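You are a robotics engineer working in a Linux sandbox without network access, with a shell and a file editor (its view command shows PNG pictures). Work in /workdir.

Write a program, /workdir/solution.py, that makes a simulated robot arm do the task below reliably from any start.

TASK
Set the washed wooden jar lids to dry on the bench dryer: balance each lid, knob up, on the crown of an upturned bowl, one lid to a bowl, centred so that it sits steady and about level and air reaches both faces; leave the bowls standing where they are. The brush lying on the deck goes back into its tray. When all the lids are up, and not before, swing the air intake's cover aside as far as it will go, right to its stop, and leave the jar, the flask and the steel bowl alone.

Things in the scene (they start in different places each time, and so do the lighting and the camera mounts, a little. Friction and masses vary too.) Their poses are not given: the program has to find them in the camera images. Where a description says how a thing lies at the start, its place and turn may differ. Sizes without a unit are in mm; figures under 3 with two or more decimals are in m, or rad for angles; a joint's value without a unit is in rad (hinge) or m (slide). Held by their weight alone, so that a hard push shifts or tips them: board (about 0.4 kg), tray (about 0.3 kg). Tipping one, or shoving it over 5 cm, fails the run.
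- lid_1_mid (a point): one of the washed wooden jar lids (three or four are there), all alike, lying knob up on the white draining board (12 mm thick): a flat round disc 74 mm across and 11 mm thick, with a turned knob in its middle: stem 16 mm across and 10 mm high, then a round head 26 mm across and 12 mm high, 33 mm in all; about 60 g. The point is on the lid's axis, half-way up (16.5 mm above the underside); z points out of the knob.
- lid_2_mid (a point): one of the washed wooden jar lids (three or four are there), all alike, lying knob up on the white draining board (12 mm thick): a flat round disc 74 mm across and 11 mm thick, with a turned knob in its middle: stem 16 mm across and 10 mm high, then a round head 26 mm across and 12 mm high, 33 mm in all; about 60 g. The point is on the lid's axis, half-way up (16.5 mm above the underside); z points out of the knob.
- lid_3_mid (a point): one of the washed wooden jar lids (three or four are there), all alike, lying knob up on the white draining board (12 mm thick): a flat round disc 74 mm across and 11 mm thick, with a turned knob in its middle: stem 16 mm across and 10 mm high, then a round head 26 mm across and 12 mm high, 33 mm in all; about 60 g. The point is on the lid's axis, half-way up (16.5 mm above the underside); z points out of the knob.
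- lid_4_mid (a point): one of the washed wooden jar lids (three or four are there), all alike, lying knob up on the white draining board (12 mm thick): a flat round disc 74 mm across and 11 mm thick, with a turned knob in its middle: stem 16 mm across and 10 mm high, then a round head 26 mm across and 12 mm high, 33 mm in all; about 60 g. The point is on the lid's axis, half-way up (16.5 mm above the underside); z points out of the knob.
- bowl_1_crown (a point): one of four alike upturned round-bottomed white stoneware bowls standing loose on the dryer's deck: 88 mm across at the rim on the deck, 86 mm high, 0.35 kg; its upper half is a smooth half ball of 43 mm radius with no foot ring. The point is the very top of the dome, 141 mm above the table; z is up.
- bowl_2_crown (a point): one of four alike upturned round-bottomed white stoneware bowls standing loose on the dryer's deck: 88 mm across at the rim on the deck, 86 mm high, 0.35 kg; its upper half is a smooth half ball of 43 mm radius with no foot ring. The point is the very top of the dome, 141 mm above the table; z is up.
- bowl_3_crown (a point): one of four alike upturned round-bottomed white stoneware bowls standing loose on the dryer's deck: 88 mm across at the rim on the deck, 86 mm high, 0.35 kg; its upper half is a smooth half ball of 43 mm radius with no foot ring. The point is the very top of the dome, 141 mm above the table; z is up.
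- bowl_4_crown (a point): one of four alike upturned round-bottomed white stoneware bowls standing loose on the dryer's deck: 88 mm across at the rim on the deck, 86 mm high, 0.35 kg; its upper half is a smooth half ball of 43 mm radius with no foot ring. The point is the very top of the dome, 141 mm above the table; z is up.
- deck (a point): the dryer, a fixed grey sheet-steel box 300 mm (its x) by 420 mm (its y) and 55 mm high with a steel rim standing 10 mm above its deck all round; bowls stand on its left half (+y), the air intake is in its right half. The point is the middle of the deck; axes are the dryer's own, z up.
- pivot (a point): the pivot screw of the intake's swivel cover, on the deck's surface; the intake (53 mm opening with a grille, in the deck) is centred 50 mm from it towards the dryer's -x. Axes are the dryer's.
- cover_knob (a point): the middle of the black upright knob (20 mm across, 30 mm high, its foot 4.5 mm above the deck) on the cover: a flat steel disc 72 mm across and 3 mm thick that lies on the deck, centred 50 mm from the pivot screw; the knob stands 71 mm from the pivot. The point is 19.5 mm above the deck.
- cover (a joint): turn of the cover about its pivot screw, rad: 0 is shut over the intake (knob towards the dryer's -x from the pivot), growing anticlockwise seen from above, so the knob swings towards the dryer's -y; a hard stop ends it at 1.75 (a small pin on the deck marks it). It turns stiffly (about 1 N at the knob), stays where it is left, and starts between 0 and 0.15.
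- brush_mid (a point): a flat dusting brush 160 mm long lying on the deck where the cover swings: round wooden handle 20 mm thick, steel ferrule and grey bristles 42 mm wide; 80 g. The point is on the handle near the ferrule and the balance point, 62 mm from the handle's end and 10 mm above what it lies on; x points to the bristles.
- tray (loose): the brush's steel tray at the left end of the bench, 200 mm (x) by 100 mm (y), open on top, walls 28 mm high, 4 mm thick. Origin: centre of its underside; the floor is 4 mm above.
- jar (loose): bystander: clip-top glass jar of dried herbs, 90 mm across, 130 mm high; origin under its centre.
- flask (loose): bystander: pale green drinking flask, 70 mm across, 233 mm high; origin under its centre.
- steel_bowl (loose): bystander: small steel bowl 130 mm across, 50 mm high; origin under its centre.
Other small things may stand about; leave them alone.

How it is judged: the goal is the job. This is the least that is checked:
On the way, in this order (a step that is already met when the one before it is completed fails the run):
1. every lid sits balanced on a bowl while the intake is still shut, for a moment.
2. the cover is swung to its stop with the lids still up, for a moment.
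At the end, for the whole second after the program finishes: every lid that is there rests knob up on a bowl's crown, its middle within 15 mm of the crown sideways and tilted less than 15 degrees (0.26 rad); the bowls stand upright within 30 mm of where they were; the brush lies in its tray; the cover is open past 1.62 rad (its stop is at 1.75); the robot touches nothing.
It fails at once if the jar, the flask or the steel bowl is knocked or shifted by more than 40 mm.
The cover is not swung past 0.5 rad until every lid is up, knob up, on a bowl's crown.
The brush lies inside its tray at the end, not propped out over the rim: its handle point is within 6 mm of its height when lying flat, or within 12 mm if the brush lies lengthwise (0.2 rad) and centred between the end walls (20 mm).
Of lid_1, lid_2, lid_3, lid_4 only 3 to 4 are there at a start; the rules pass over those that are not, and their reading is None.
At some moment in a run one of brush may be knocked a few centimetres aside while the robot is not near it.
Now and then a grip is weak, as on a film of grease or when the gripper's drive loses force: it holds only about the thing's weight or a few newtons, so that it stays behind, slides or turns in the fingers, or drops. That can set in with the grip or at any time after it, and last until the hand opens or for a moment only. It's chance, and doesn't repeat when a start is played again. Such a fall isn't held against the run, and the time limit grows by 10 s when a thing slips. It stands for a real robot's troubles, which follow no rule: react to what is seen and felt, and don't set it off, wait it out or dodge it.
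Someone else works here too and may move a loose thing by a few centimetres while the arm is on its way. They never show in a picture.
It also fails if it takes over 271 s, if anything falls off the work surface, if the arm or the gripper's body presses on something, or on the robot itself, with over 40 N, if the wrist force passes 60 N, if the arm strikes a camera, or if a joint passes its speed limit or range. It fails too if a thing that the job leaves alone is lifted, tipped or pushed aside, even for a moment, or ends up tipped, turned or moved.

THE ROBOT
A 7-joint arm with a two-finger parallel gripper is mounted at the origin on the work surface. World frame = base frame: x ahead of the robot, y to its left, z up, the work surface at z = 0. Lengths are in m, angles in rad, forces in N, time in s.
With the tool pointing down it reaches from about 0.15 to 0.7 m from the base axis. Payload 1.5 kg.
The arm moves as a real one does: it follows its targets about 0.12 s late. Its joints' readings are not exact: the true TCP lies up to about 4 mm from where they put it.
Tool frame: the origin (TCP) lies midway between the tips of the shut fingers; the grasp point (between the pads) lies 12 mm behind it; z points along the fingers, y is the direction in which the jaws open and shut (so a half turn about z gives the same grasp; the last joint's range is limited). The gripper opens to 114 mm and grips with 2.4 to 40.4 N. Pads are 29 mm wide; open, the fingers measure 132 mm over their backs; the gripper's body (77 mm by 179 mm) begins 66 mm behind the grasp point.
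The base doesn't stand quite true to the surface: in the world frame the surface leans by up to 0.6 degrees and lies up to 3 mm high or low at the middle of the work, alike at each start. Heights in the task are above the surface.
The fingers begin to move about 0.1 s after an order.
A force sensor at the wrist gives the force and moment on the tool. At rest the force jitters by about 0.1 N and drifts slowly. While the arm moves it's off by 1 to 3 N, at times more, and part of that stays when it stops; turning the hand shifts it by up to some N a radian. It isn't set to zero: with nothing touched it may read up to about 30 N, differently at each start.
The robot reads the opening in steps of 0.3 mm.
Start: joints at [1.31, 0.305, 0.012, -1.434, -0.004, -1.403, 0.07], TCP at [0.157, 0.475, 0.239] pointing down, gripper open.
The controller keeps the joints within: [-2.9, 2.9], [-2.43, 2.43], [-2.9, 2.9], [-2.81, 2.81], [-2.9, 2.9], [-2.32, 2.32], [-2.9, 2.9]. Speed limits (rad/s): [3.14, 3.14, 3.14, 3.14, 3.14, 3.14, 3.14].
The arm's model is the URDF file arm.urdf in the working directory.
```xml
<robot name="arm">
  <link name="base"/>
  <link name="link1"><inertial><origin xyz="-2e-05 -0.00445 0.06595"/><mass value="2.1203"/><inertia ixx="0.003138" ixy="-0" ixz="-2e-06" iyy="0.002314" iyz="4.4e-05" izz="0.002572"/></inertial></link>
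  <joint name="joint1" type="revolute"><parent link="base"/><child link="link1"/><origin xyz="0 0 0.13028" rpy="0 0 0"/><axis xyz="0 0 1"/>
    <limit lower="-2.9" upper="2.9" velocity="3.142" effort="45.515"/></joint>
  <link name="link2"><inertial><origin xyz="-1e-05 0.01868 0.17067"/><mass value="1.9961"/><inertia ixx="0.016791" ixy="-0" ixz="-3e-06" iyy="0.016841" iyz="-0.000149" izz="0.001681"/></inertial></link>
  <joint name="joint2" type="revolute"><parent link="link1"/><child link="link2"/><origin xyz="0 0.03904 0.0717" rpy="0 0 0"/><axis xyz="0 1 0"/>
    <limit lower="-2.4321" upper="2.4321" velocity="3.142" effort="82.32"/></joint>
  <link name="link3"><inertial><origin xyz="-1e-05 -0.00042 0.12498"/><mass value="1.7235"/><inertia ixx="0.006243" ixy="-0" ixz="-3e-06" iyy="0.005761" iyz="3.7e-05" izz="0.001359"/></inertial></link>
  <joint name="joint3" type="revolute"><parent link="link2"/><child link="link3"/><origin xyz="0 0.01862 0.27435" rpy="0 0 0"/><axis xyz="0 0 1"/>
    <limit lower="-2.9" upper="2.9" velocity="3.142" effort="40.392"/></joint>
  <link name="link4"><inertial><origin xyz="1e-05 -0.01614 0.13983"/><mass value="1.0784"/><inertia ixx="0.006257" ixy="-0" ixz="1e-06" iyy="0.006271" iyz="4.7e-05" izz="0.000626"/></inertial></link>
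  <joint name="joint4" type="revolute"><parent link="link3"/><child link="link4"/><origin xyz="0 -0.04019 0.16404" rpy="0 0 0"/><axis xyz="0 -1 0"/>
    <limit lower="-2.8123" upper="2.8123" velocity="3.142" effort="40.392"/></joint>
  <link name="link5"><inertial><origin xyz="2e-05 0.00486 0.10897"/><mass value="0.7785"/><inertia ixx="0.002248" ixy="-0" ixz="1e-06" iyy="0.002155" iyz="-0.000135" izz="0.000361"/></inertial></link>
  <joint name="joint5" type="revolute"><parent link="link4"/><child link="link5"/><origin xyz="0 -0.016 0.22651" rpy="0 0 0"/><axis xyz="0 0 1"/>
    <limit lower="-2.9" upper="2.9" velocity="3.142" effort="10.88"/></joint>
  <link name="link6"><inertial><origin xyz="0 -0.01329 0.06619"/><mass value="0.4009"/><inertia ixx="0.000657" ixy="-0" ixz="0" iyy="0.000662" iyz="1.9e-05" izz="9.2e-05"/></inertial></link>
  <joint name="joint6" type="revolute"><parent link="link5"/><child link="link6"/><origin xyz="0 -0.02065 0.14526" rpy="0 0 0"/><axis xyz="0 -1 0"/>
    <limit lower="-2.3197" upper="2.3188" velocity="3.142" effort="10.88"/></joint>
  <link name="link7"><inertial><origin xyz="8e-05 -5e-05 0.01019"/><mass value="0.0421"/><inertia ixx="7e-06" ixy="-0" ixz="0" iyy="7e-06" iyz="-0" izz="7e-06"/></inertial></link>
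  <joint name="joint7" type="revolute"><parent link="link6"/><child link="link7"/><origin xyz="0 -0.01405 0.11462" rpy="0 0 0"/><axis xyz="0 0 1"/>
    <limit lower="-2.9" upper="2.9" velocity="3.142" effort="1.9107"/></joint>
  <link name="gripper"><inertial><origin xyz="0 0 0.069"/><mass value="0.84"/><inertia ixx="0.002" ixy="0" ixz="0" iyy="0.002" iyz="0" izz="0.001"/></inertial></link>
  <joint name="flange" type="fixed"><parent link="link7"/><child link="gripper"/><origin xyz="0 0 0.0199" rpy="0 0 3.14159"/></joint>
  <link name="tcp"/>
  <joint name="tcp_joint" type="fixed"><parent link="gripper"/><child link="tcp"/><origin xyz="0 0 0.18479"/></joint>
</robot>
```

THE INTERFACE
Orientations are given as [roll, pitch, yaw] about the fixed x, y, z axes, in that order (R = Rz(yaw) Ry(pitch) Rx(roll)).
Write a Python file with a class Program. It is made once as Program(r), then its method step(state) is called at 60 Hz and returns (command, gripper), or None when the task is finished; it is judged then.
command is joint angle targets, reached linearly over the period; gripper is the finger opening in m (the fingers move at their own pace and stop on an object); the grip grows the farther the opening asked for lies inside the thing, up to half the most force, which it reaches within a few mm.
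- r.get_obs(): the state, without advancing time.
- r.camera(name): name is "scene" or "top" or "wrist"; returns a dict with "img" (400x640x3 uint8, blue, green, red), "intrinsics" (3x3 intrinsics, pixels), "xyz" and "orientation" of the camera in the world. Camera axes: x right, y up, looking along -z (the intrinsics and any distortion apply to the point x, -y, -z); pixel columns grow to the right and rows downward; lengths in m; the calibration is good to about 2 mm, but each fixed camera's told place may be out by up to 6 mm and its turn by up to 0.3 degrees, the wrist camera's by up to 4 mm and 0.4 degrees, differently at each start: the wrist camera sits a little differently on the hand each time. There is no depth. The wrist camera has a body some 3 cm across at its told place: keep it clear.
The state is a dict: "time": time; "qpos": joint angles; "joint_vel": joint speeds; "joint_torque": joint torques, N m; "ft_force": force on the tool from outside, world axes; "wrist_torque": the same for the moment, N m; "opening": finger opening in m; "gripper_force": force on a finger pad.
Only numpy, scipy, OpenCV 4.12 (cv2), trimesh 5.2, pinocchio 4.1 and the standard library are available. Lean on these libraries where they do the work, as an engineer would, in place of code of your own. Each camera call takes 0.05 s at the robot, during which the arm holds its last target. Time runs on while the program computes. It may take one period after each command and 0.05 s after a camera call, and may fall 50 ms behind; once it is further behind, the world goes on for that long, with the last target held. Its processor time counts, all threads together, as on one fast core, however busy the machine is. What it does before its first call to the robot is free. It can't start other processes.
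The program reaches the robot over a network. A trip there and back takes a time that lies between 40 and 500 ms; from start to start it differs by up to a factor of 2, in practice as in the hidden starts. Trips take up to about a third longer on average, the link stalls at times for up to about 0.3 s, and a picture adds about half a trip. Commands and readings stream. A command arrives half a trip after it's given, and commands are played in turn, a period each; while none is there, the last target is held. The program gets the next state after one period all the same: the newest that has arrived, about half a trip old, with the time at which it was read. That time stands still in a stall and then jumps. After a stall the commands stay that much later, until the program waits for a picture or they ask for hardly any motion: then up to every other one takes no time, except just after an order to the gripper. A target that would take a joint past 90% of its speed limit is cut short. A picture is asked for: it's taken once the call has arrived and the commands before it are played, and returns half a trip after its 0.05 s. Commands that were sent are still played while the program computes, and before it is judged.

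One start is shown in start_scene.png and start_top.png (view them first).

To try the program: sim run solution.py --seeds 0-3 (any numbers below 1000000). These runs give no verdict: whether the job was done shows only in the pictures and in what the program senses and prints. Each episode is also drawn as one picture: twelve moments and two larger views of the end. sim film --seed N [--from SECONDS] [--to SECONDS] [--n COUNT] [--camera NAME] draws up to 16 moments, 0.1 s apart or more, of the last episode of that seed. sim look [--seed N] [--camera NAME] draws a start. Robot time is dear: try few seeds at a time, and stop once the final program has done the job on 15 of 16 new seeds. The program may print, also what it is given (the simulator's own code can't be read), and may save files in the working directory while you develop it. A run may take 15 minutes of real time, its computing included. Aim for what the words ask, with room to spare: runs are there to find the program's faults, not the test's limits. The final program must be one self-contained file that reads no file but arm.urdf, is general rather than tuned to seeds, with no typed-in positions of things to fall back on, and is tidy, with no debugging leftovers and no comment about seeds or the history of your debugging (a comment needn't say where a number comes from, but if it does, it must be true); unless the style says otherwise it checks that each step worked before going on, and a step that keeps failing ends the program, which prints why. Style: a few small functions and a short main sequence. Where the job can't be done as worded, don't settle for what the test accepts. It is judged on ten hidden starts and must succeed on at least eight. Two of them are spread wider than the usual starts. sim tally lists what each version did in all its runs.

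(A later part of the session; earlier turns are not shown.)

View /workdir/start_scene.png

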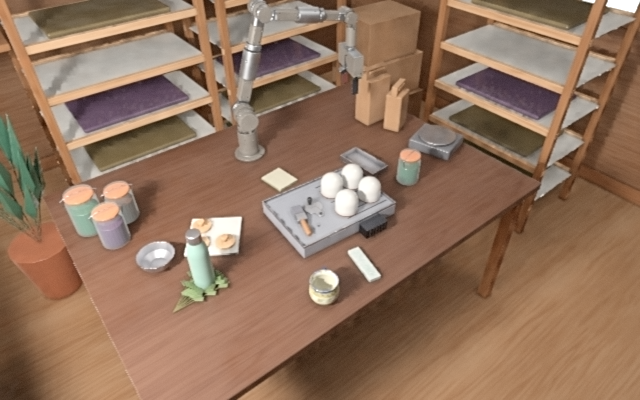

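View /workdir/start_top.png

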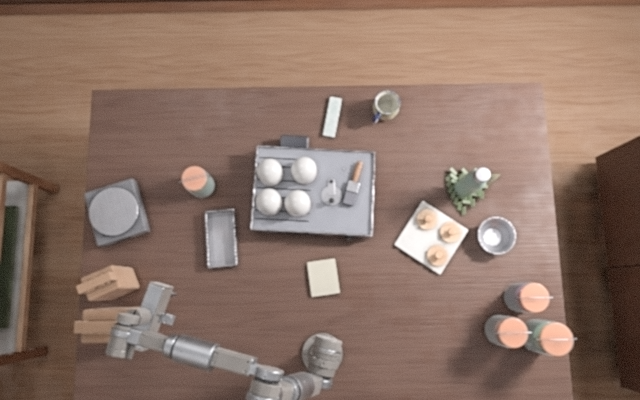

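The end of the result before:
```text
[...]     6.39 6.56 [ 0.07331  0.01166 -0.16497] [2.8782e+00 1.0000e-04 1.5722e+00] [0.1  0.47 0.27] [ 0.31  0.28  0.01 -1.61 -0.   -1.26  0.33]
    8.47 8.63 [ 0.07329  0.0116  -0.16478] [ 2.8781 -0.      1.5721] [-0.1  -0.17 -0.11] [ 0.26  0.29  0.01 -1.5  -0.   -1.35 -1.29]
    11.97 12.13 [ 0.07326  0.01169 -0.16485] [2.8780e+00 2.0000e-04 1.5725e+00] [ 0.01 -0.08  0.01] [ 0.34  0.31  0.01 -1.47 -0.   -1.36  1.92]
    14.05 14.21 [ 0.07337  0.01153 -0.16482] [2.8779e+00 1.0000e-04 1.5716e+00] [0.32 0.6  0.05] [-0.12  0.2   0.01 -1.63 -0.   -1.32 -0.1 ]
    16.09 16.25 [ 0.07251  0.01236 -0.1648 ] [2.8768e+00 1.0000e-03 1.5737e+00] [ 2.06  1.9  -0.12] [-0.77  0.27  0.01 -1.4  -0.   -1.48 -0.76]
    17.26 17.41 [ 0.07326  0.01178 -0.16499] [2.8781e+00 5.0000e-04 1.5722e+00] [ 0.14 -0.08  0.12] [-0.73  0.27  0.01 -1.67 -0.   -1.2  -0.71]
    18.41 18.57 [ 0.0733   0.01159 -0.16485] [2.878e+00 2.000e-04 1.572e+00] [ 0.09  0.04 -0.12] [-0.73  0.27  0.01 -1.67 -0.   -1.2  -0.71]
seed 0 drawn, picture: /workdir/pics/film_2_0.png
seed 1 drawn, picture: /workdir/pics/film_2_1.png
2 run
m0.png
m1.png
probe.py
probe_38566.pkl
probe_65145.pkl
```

```bash
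cd /workdir; cat > dev/v.py <<'E'
import pickle,cv2,numpy as np,glob
for k,f in enumerate(sorted(glob.glob('dev/probe_*.pkl'))):
    pics,log=pickle.load(open(f,'rb'))
    im=[c['img'] for n,c,*_ in pics if n=='wrist'][1:]
    cv2.imwrite(f'dev/m{k}.png',np.vstack([np.hstack(im[i:i+3]) for i in (0,3,6)]))
t=np.array([s['time'] for s,q in log]);
for s,q in log[-260::5]: print(round(s['time'],2),((s['qpos']-q)*1e3).round(1),s['ft_force'].round(2),s['wrist_torque'].round(3),round(s['opening'],4),round(s['gripper_force'],1))
E
python3 dev/v.py; python3 -c "import matplotlib"
```

View /workdir/dev/m0.png

View /workdir/dev/m1.png

```text
15.2 [150.8  12.4   1.2 -15.5   0.3  28.5 149.9] [  5.92   6.03 -12.45] [ 0.134 -0.173 -0.041] 0.0766 0.0
15.28 [175.7   3.3   1.1 -33.6   0.2  35.2 175.2] [  6.03   6.58 -12.39] [ 0.124 -0.182 -0.048] 0.0671 0.0
15.37 [190.   -9.4   1.  -55.2   0.3  39.6 190.3] [  5.7    5.75 -12.86] [ 0.117 -0.137 -0.043] 0.0612 0.0
15.45 [191.9 -23.9   1.  -73.8   0.3  44.9 192.7] [  6.56   6.5  -12.26] [ 0.092 -0.19  -0.041] 0.0603 0.0
15.53 [ 1.812e+02 -3.990e+01  7.000e-01 -8.740e+01  1.000e-01  4.460e+01
  1.813e+02] [  4.86   5.39 -12.14] [ 0.077 -0.124 -0.043] 0.06 0.0
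15.61 [167.3 -50.2   0.4 -97.    0.3  45.3 166.5] [  6.19   5.34 -12.13] [ 0.078 -0.147 -0.04 ] 0.06 0.0
15.7 [129.8 -50.8   0.3 -91.1   0.6  41.4 131.3] [  5.68   5.38 -12.06] [ 0.06  -0.154 -0.033] 0.06 0.0
15.78 [ 95.  -45.9  -2.9 -79.1  -0.   34.4  99.4] [  5.92   5.26 -12.3 ] [ 0.009 -0.111 -0.023] 0.06 0.0
15.86 [ 65.9 -37.9  -6.3 -63.4  -1.2  26.3  72.2] [  4.91   4.8  -12.56] [-0.017 -0.058 -0.033] 0.06 0.0
15.94 [ 35.8 -26.   -5.4 -41.6  -0.3  16.6  41.3] [  5.45   5.27 -12.39] [ 0.036 -0.13  -0.032] 0.06 0.0
16.03 [ 11.5 -14.6  -6.1 -21.3  -0.5   7.4  17. ] [  5.49   4.88 -12.06] [ 0.034 -0.115 -0.041] 0.06 0.0
16.11 [  1.6  -8.2  -5.7 -10.6  -0.3   3.2   6.3] [  5.12   5.09 -12.22] [ 0.042 -0.122 -0.033] 0.06 0.0
16.2 [-1.8 -4.2 -1.5 -4.6 -0.2  0.8  1.3] [  5.03   4.97 -12.59] [ 0.048 -0.105 -0.039] 0.06 0.0
16.28 [ 2.4 -2.3  1.5 -2.5 -0.2  0.3  0.5] [  4.77   5.15 -12.53] [ 0.046 -0.098 -0.036] 0.06 0.0
16.37 [ 2.  -1.4  2.4 -1.5  0.2  0.3 -0.3] [  5.24   4.81 -12.29] [ 0.031 -0.127 -0.04 ] 0.06 0.0
16.4 [ 0.5 -1.2  2.4 -1.2  0.5 -0.3 -0.2] [  4.97   5.47 -12.37] [ 0.093 -0.137 -0.04 ] 0.06 0.0
16.73 [ 2.6 -0.   1.9 -0.1 -0.1 -0.1  0.1] [  5.31   5.82 -12.18] [ 0.055 -0.124 -0.037] 0.06 0.0
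16.82 [ -0.7   1.5   0.7  17.6   0.  -16.8  -2.7] [  5.37   5.58 -12.56] [ 0.066 -0.123 -0.038] 0.06 0.0
16.89 [ -9.8   5.2   0.4  77.8   0.3 -73.2 -11.9] [  5.79   5.5  -12.47] [ 0.083 -0.145 -0.037] 0.06 0.0
16.98 [-2.280e+01  5.200e+00  1.000e-01  1.564e+02 -4.000e-01 -1.490e+02
 -2.570e+01] [ 5.67  5.55 -9.72] [ 0.061 -0.136 -0.035] 0.0546 0.0
17.07 [ -34.1    0.7    0.   189.1   -0.2 -182.2  -32.8] [  5.95   3.84 -10.65] [ 0.005 -0.178 -0.034] 0.046 0.0
17.15 [ -31.5   -3.9   -3.2  156.1   -0.4 -157.1  -28.5] [  4.77   5.35 -11.34] [ 0.019 -0.109 -0.04 ] 0.0365 0.0
17.23 [-18.4  -4.3  -0.8  87.4   1.  -90.2 -16.9] [  6.06   5.48 -13.29] [ 0.125 -0.176 -0.044] 0.0285 0.0
17.32 [ -4.9  -1.4  -0.1  35.4   1.5 -40.5  -4.6] [  5.77   6.34 -14.07] [ 0.136 -0.172 -0.045] 0.0264 0.0
17.4 [ -2.7   0.4  -0.7  12.8   0.7 -16.1   0.2] [  5.03   5.5  -13.24] [ 0.075 -0.138 -0.036] 0.0261 0.0
17.48 [-0.5  0.3 -0.7  6.3  0.2 -5.9  0.9] [  5.33   5.39 -12.84] [ 0.067 -0.126 -0.04 ] 0.0261 0.0
17.57 [ 0.5  0.4 -0.6  3.8  0.2 -2.8  0.9] [  5.21   5.82 -13.13] [ 0.063 -0.13  -0.034] 0.0261 0.0
17.64 [ 0.   0.4 -0.7  2.6 -0.  -1.7  1. ] [  5.39   5.46 -12.68] [ 0.069 -0.127 -0.038] 0.0261 0.0
17.93 [ 0.4  0.3 -0.7  0.5 -0.  -0.4  0.9] [  5.36   5.81 -12.19] [ 0.079 -0.131 -0.036] 0.0261 0.0
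18.02 [ 0.4  0.3 -0.7  0.3  0.1 -0.3  0.9] [  5.23   5.83 -12.52] [ 0.089 -0.148 -0.041] 0.0261 0.0
18.1 [ 0.4  0.3 -0.8  0.2 -0.  -0.2  0.6] [  5.47   5.57 -12.36] [ 0.084 -0.135 -0.04 ] 0.0261 0.0
18.18 [ 0.4  0.3 -0.7  0.1  0.  -0.1  0.4] [  5.51   5.59 -12.46] [ 0.083 -0.136 -0.04 ] 0.0214 0.0
18.26 [ 0.4  0.3 -0.7  0.1  0.1 -0.1  0.3] [  5.48   5.68 -12.25] [ 0.082 -0.145 -0.044] 0.0137 0.0
18.35 [ 0.4  0.3 -0.7  0.  -0.  -0.1  0.2] [  5.38   5.52 -12.44] [ 0.072 -0.13  -0.041] 0.0039 0.0
18.43 [ 0.4  0.3 -0.2  0.   0.1 -0.1  0.2] [  5.42   5.69 -12.08] [ 0.083 -0.142 -0.038] 0.0009 0.0
18.52 [ 0.4  0.3 -0.1  0.   0.  -0.1  0.2] [  5.46   5.49 -12.19] [ 0.077 -0.134 -0.038] 0.0006 0.0
18.6 [ 0.4  0.3 -0.   0.   0.  -0.   0. ] [  5.21   5.55 -12.  ] [ 0.079 -0.139 -0.041] 0.0006 0.0
18.68 [ 0.4  0.3 -0.   0.   0.  -0.   0. ] [  5.5    5.57 -12.17] [ 0.081 -0.139 -0.037] 0.0006 0.0
18.77 [ 0.4  0.3 -0.   0.   0.  -0.1  0. ] [  5.26   5.57 -12.31] [ 0.079 -0.14  -0.041] 0.0006 0.0
18.85 [ 0.4  0.3 -0.   0.   0.  -0.1  0. ] [  5.46   5.45 -12.15] [ 0.08  -0.138 -0.035] 0.0006 0.0
19.13 [0.4 0.3 0.  0.  0.  0.2 0. ] [  5.63   5.57 -12.22] [ 0.08  -0.146 -0.046] 0.0006 0.0
19.23 [ 0.4  0.3 -0.   0.   0.   0.2  0. ] [  5.57   5.54 -12.06] [ 0.079 -0.145 -0.038] 0.0006 0.0
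19.31 [0.4 0.3 0.  0.  0.  0.2 0. ] [  5.47   5.61 -12.28] [ 0.083 -0.142 -0.041] 0.0006 0.0
19.39 [0.4 0.3 0.  0.  0.  0.2 0. ] [  5.46   5.8  -12.14] [ 0.082 -0.14  -0.047] 0.0006 0.0
19.48 [0.4 0.3 0.  0.  0.  0.2 0. ] [  5.39   5.6  -12.53] [ 0.083 -0.137 -0.042] 0.0006 0.0
19.56 [0.4 0.3 0.  0.  0.  0.2 0. ] [  5.57   5.61 -12.12] [ 0.079 -0.136 -0.035] 0.0006 0.0
19.82 [0.4 0.3 0.  0.  0.  0.2 0. ] [  5.35   5.7  -12.24] [ 0.084 -0.143 -0.033] 0.0006 0.0
19.93 [0.4 0.3 0.  0.  0.  0.2 0. ] [  5.57   5.63 -12.22] [ 0.081 -0.14  -0.039] 0.0006 0.0
20.01 [0.4 0.3 0.  0.  0.  0.2 0. ] [  5.3    5.72 -12.38] [ 0.081 -0.144 -0.037] 0.0006 0.0
20.08 [0.4 0.3 0.  0.  0.  0.2 0. ] [  5.28   5.7  -12.21] [ 0.083 -0.132 -0.041] 0.0006 0.0
20.17 [ 0.4  0.3 -0.  -0.   0.   0.2  0. ] [  5.4    5.71 -12.13] [ 0.086 -0.141 -0.033] 0.0006 0.0
20.26 [0.4 0.3 0.  0.  0.  0.2 0. ] [  5.6    5.84 -12.16] [ 0.082 -0.142 -0.041] 0.0006 0.0
Traceback (most recent call last):
  File "<string>", line 1, in <module>
    import matplotlib
ModuleNotFoundError: No module named 'matplotlib'
```

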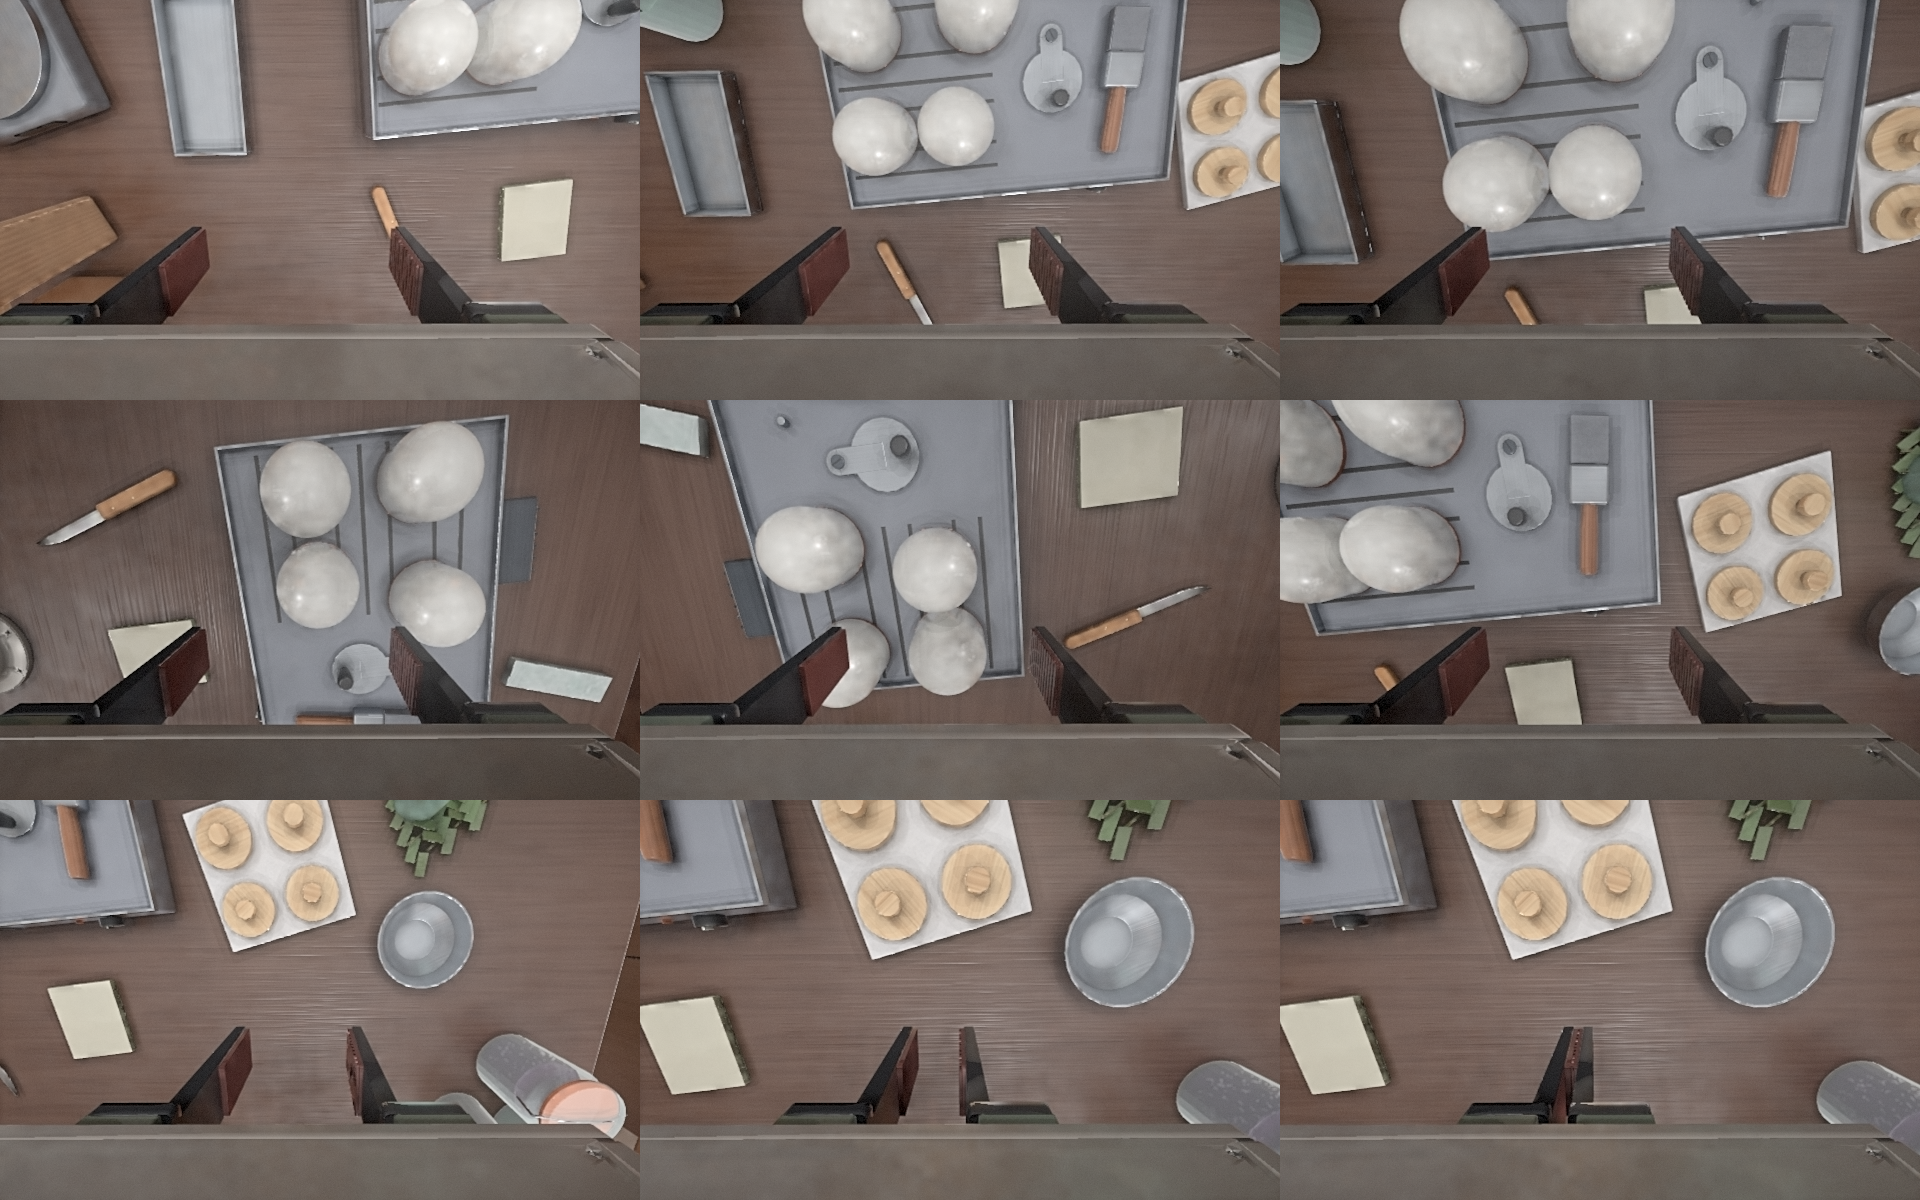

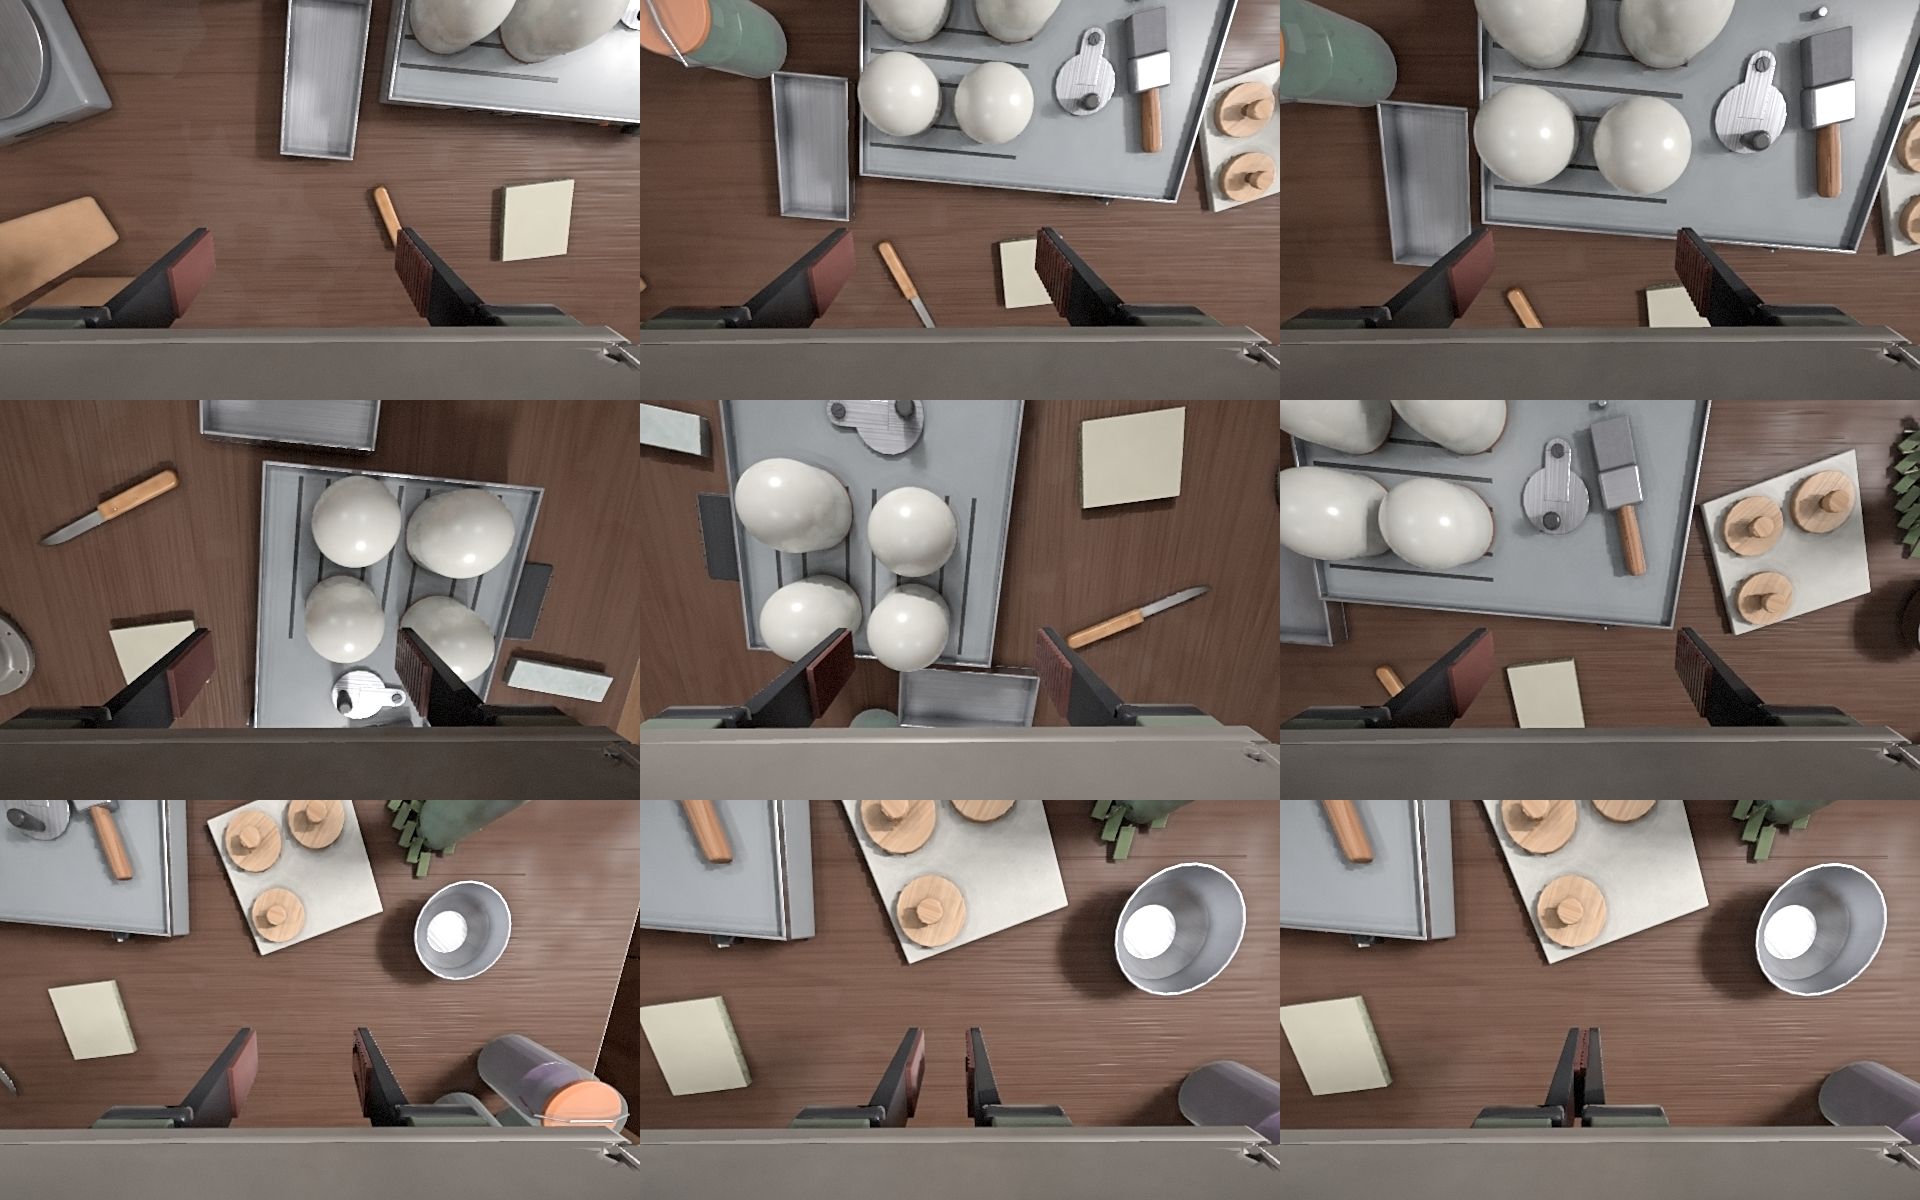

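```bash
cd /workdir; cat > dev/v2.py <<'E'
import pickle,cv2,numpy as np,glob
from scipy.spatial.transform import Rotation as Rot
def plan(c,z,ctr,half,res):
    R=Rot.from_euler('xyz',c['orientation']).as_matrix()@np.diag([1,-1,-1]);n=int(half/res)
    g=np.arange(-n,n+1)*res
    X,Y=np.meshgrid(ctr[0]+g,ctr[1]-g)
    P=(np.stack([X,Y,X*0+z],-1)-c['xyz'])@R@c['intrinsics'].T
    return cv2.remap(c['img'],(P[...,:2]/P[...,2:]).astype('f4'),None,cv2.INTER_CUBIC)
rows=[]
for k,f in enumerate(sorted(glob.glob('dev/probe_*.pkl'))):
    pics,log=pickle.load(open(f,'rb'))
    w=[c for n,c,*_ in pics if n=='wrist'][1:]
    rows.append(np.hstack([plan(w[5],.062,(.53,-.09),.125,.0004),plan(w[3],.1,(.53,.12),.125,.0004),plan(w[7],.023,(.42,-.32),.125,.0004)]))
cv2.imwrite('dev/m0.png',np.vstack(rows))
o=[]
for i in (1,2,7,8,10,11):
    L=cv2.cvtColor(cv2.GaussianBlur(cv2.imread(f'pics/look_{i}.png'),(0,0),.7).astype('f4')/255,cv2.COLOR_BGR2Lab)[80:330,130:560]
    o.append(np.vstack([cv2.applyColorMap(np.clip((L[...,1]+16)*8,0,255).astype('u1'),cv2.COLORMAP_JET),cv2.applyColorMap(np.clip((L[...,2]+4)*8,0,255).astype('u1'),cv2.COLORMAP_JET)]))
cv2.imwrite('dev/m1.png',cv2.resize(np.vstack([np.hstack(o[:3]),np.hstack(o[3:])]),None,fx=1.4,fy=1.4))
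E
python3 dev/v2.py
```

View /workdir/dev/m0.png

View /workdir/dev/m1.png

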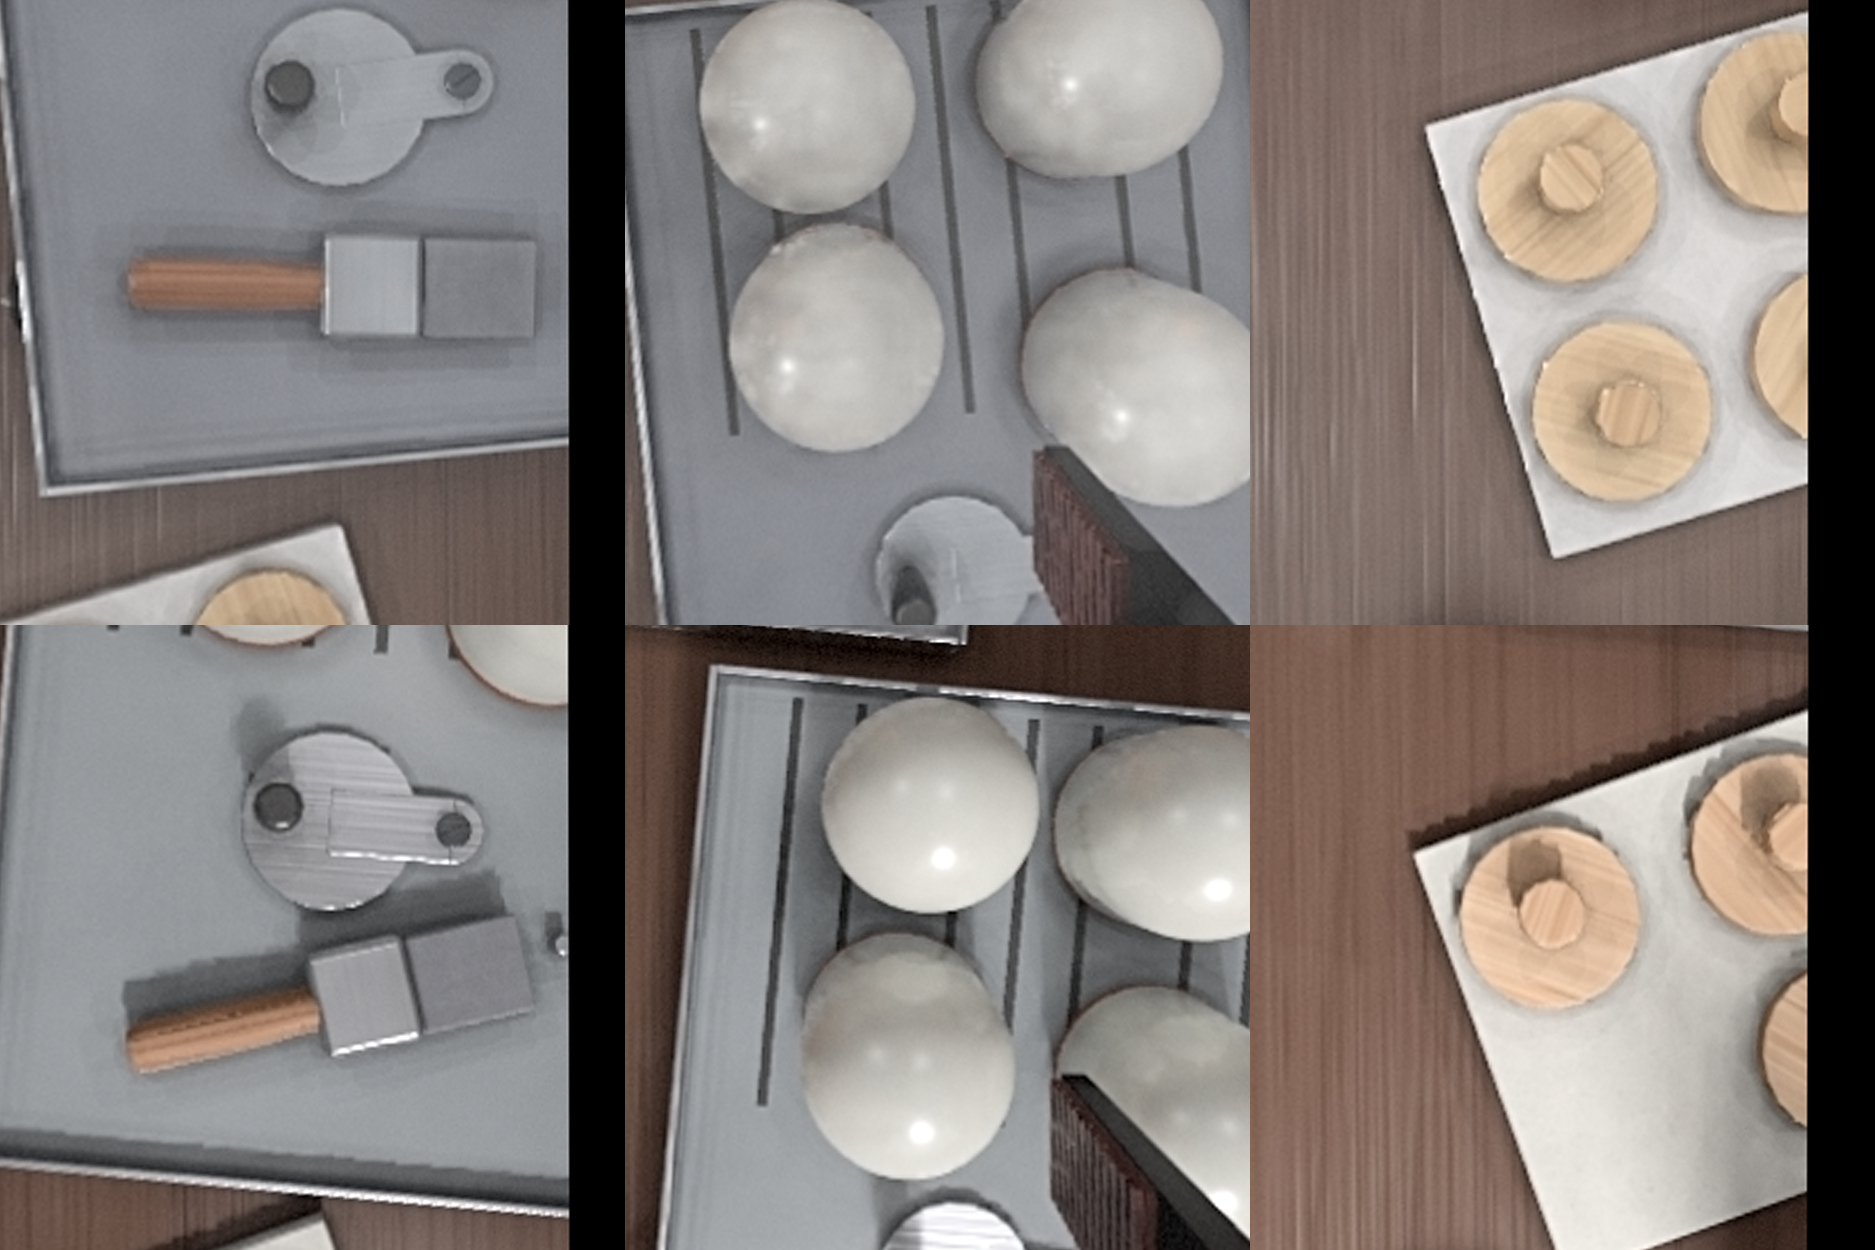

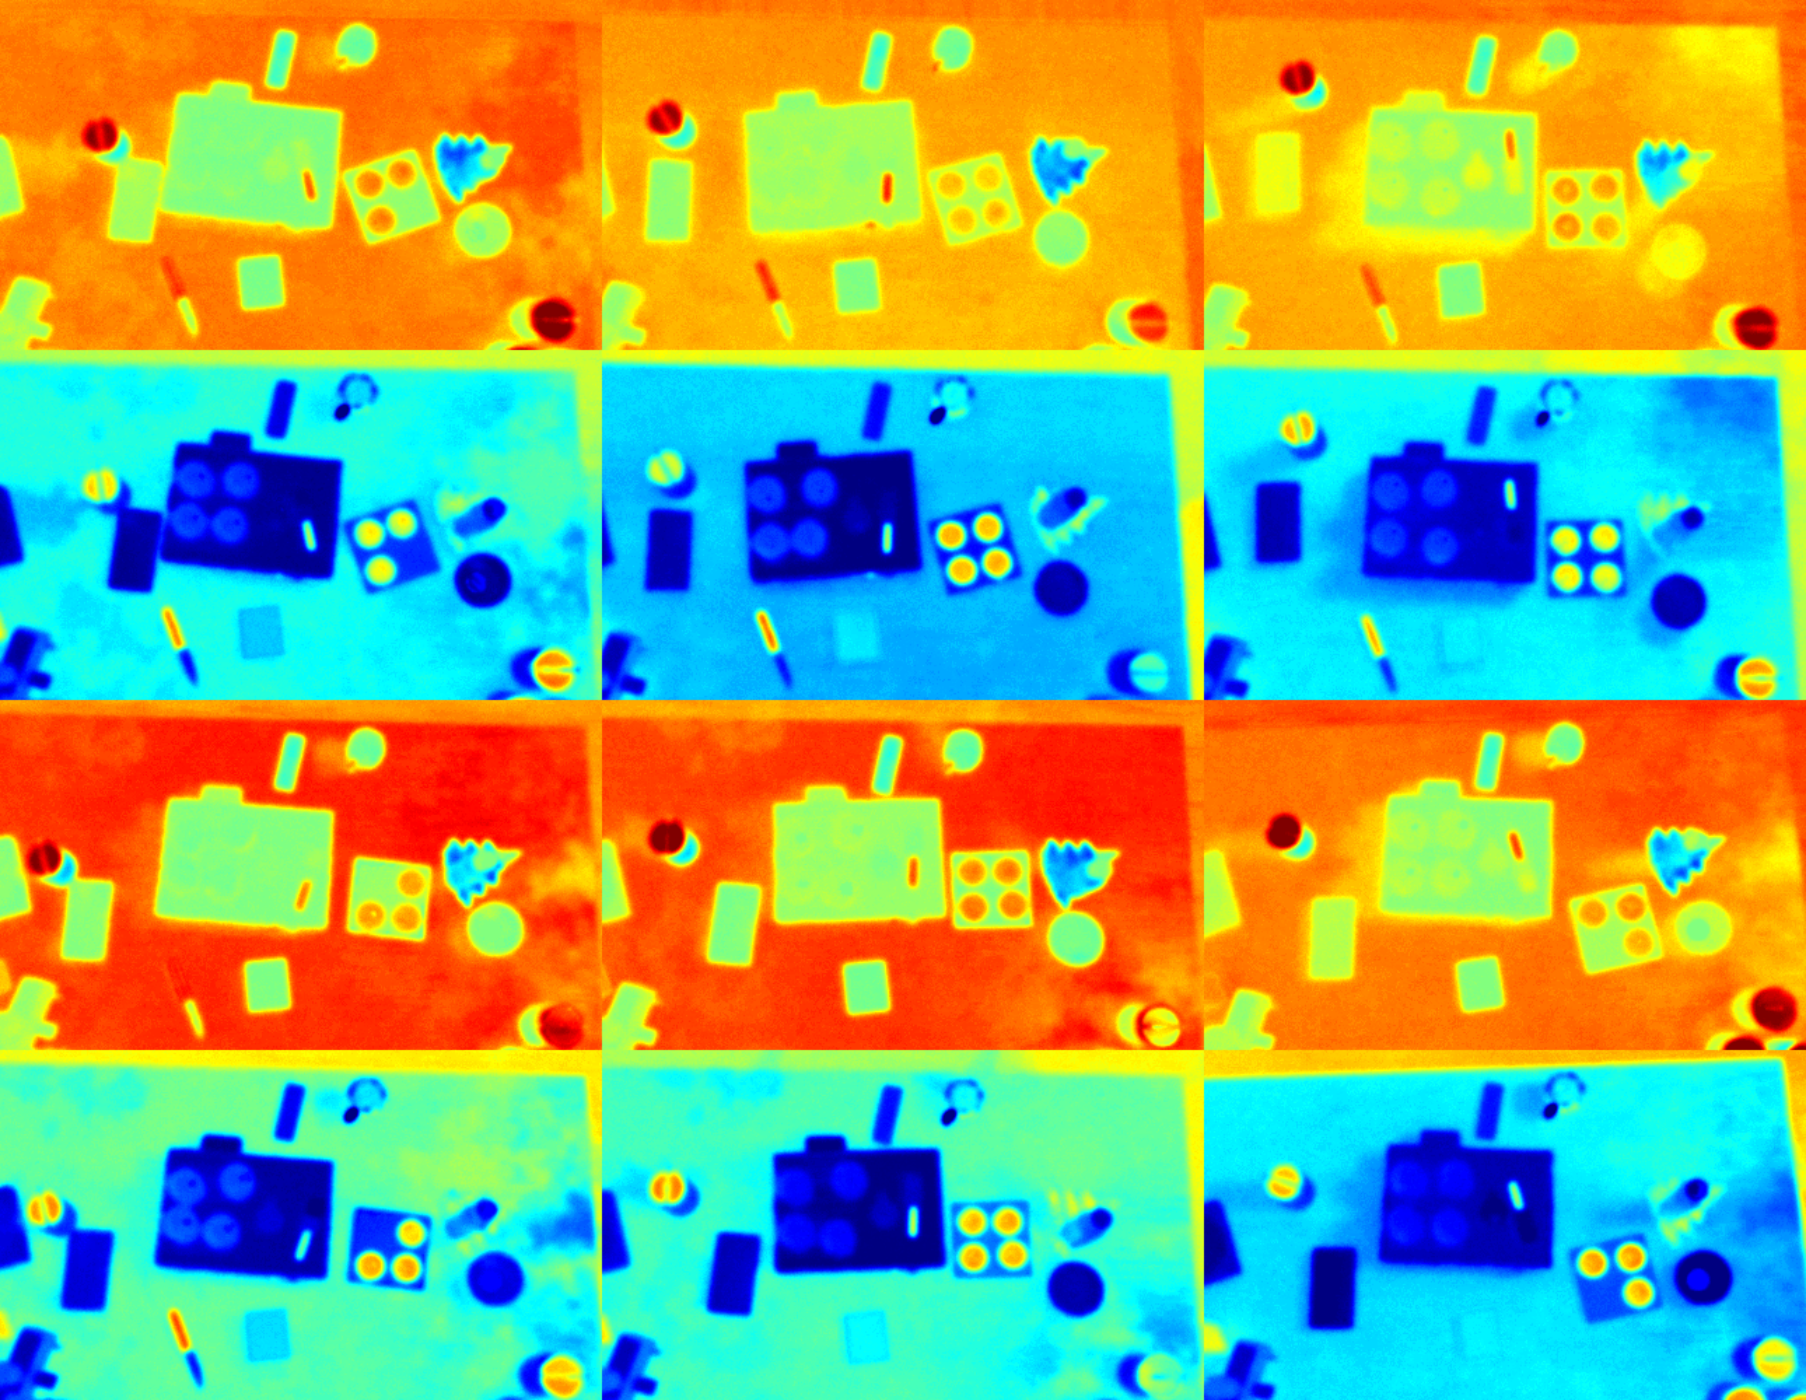

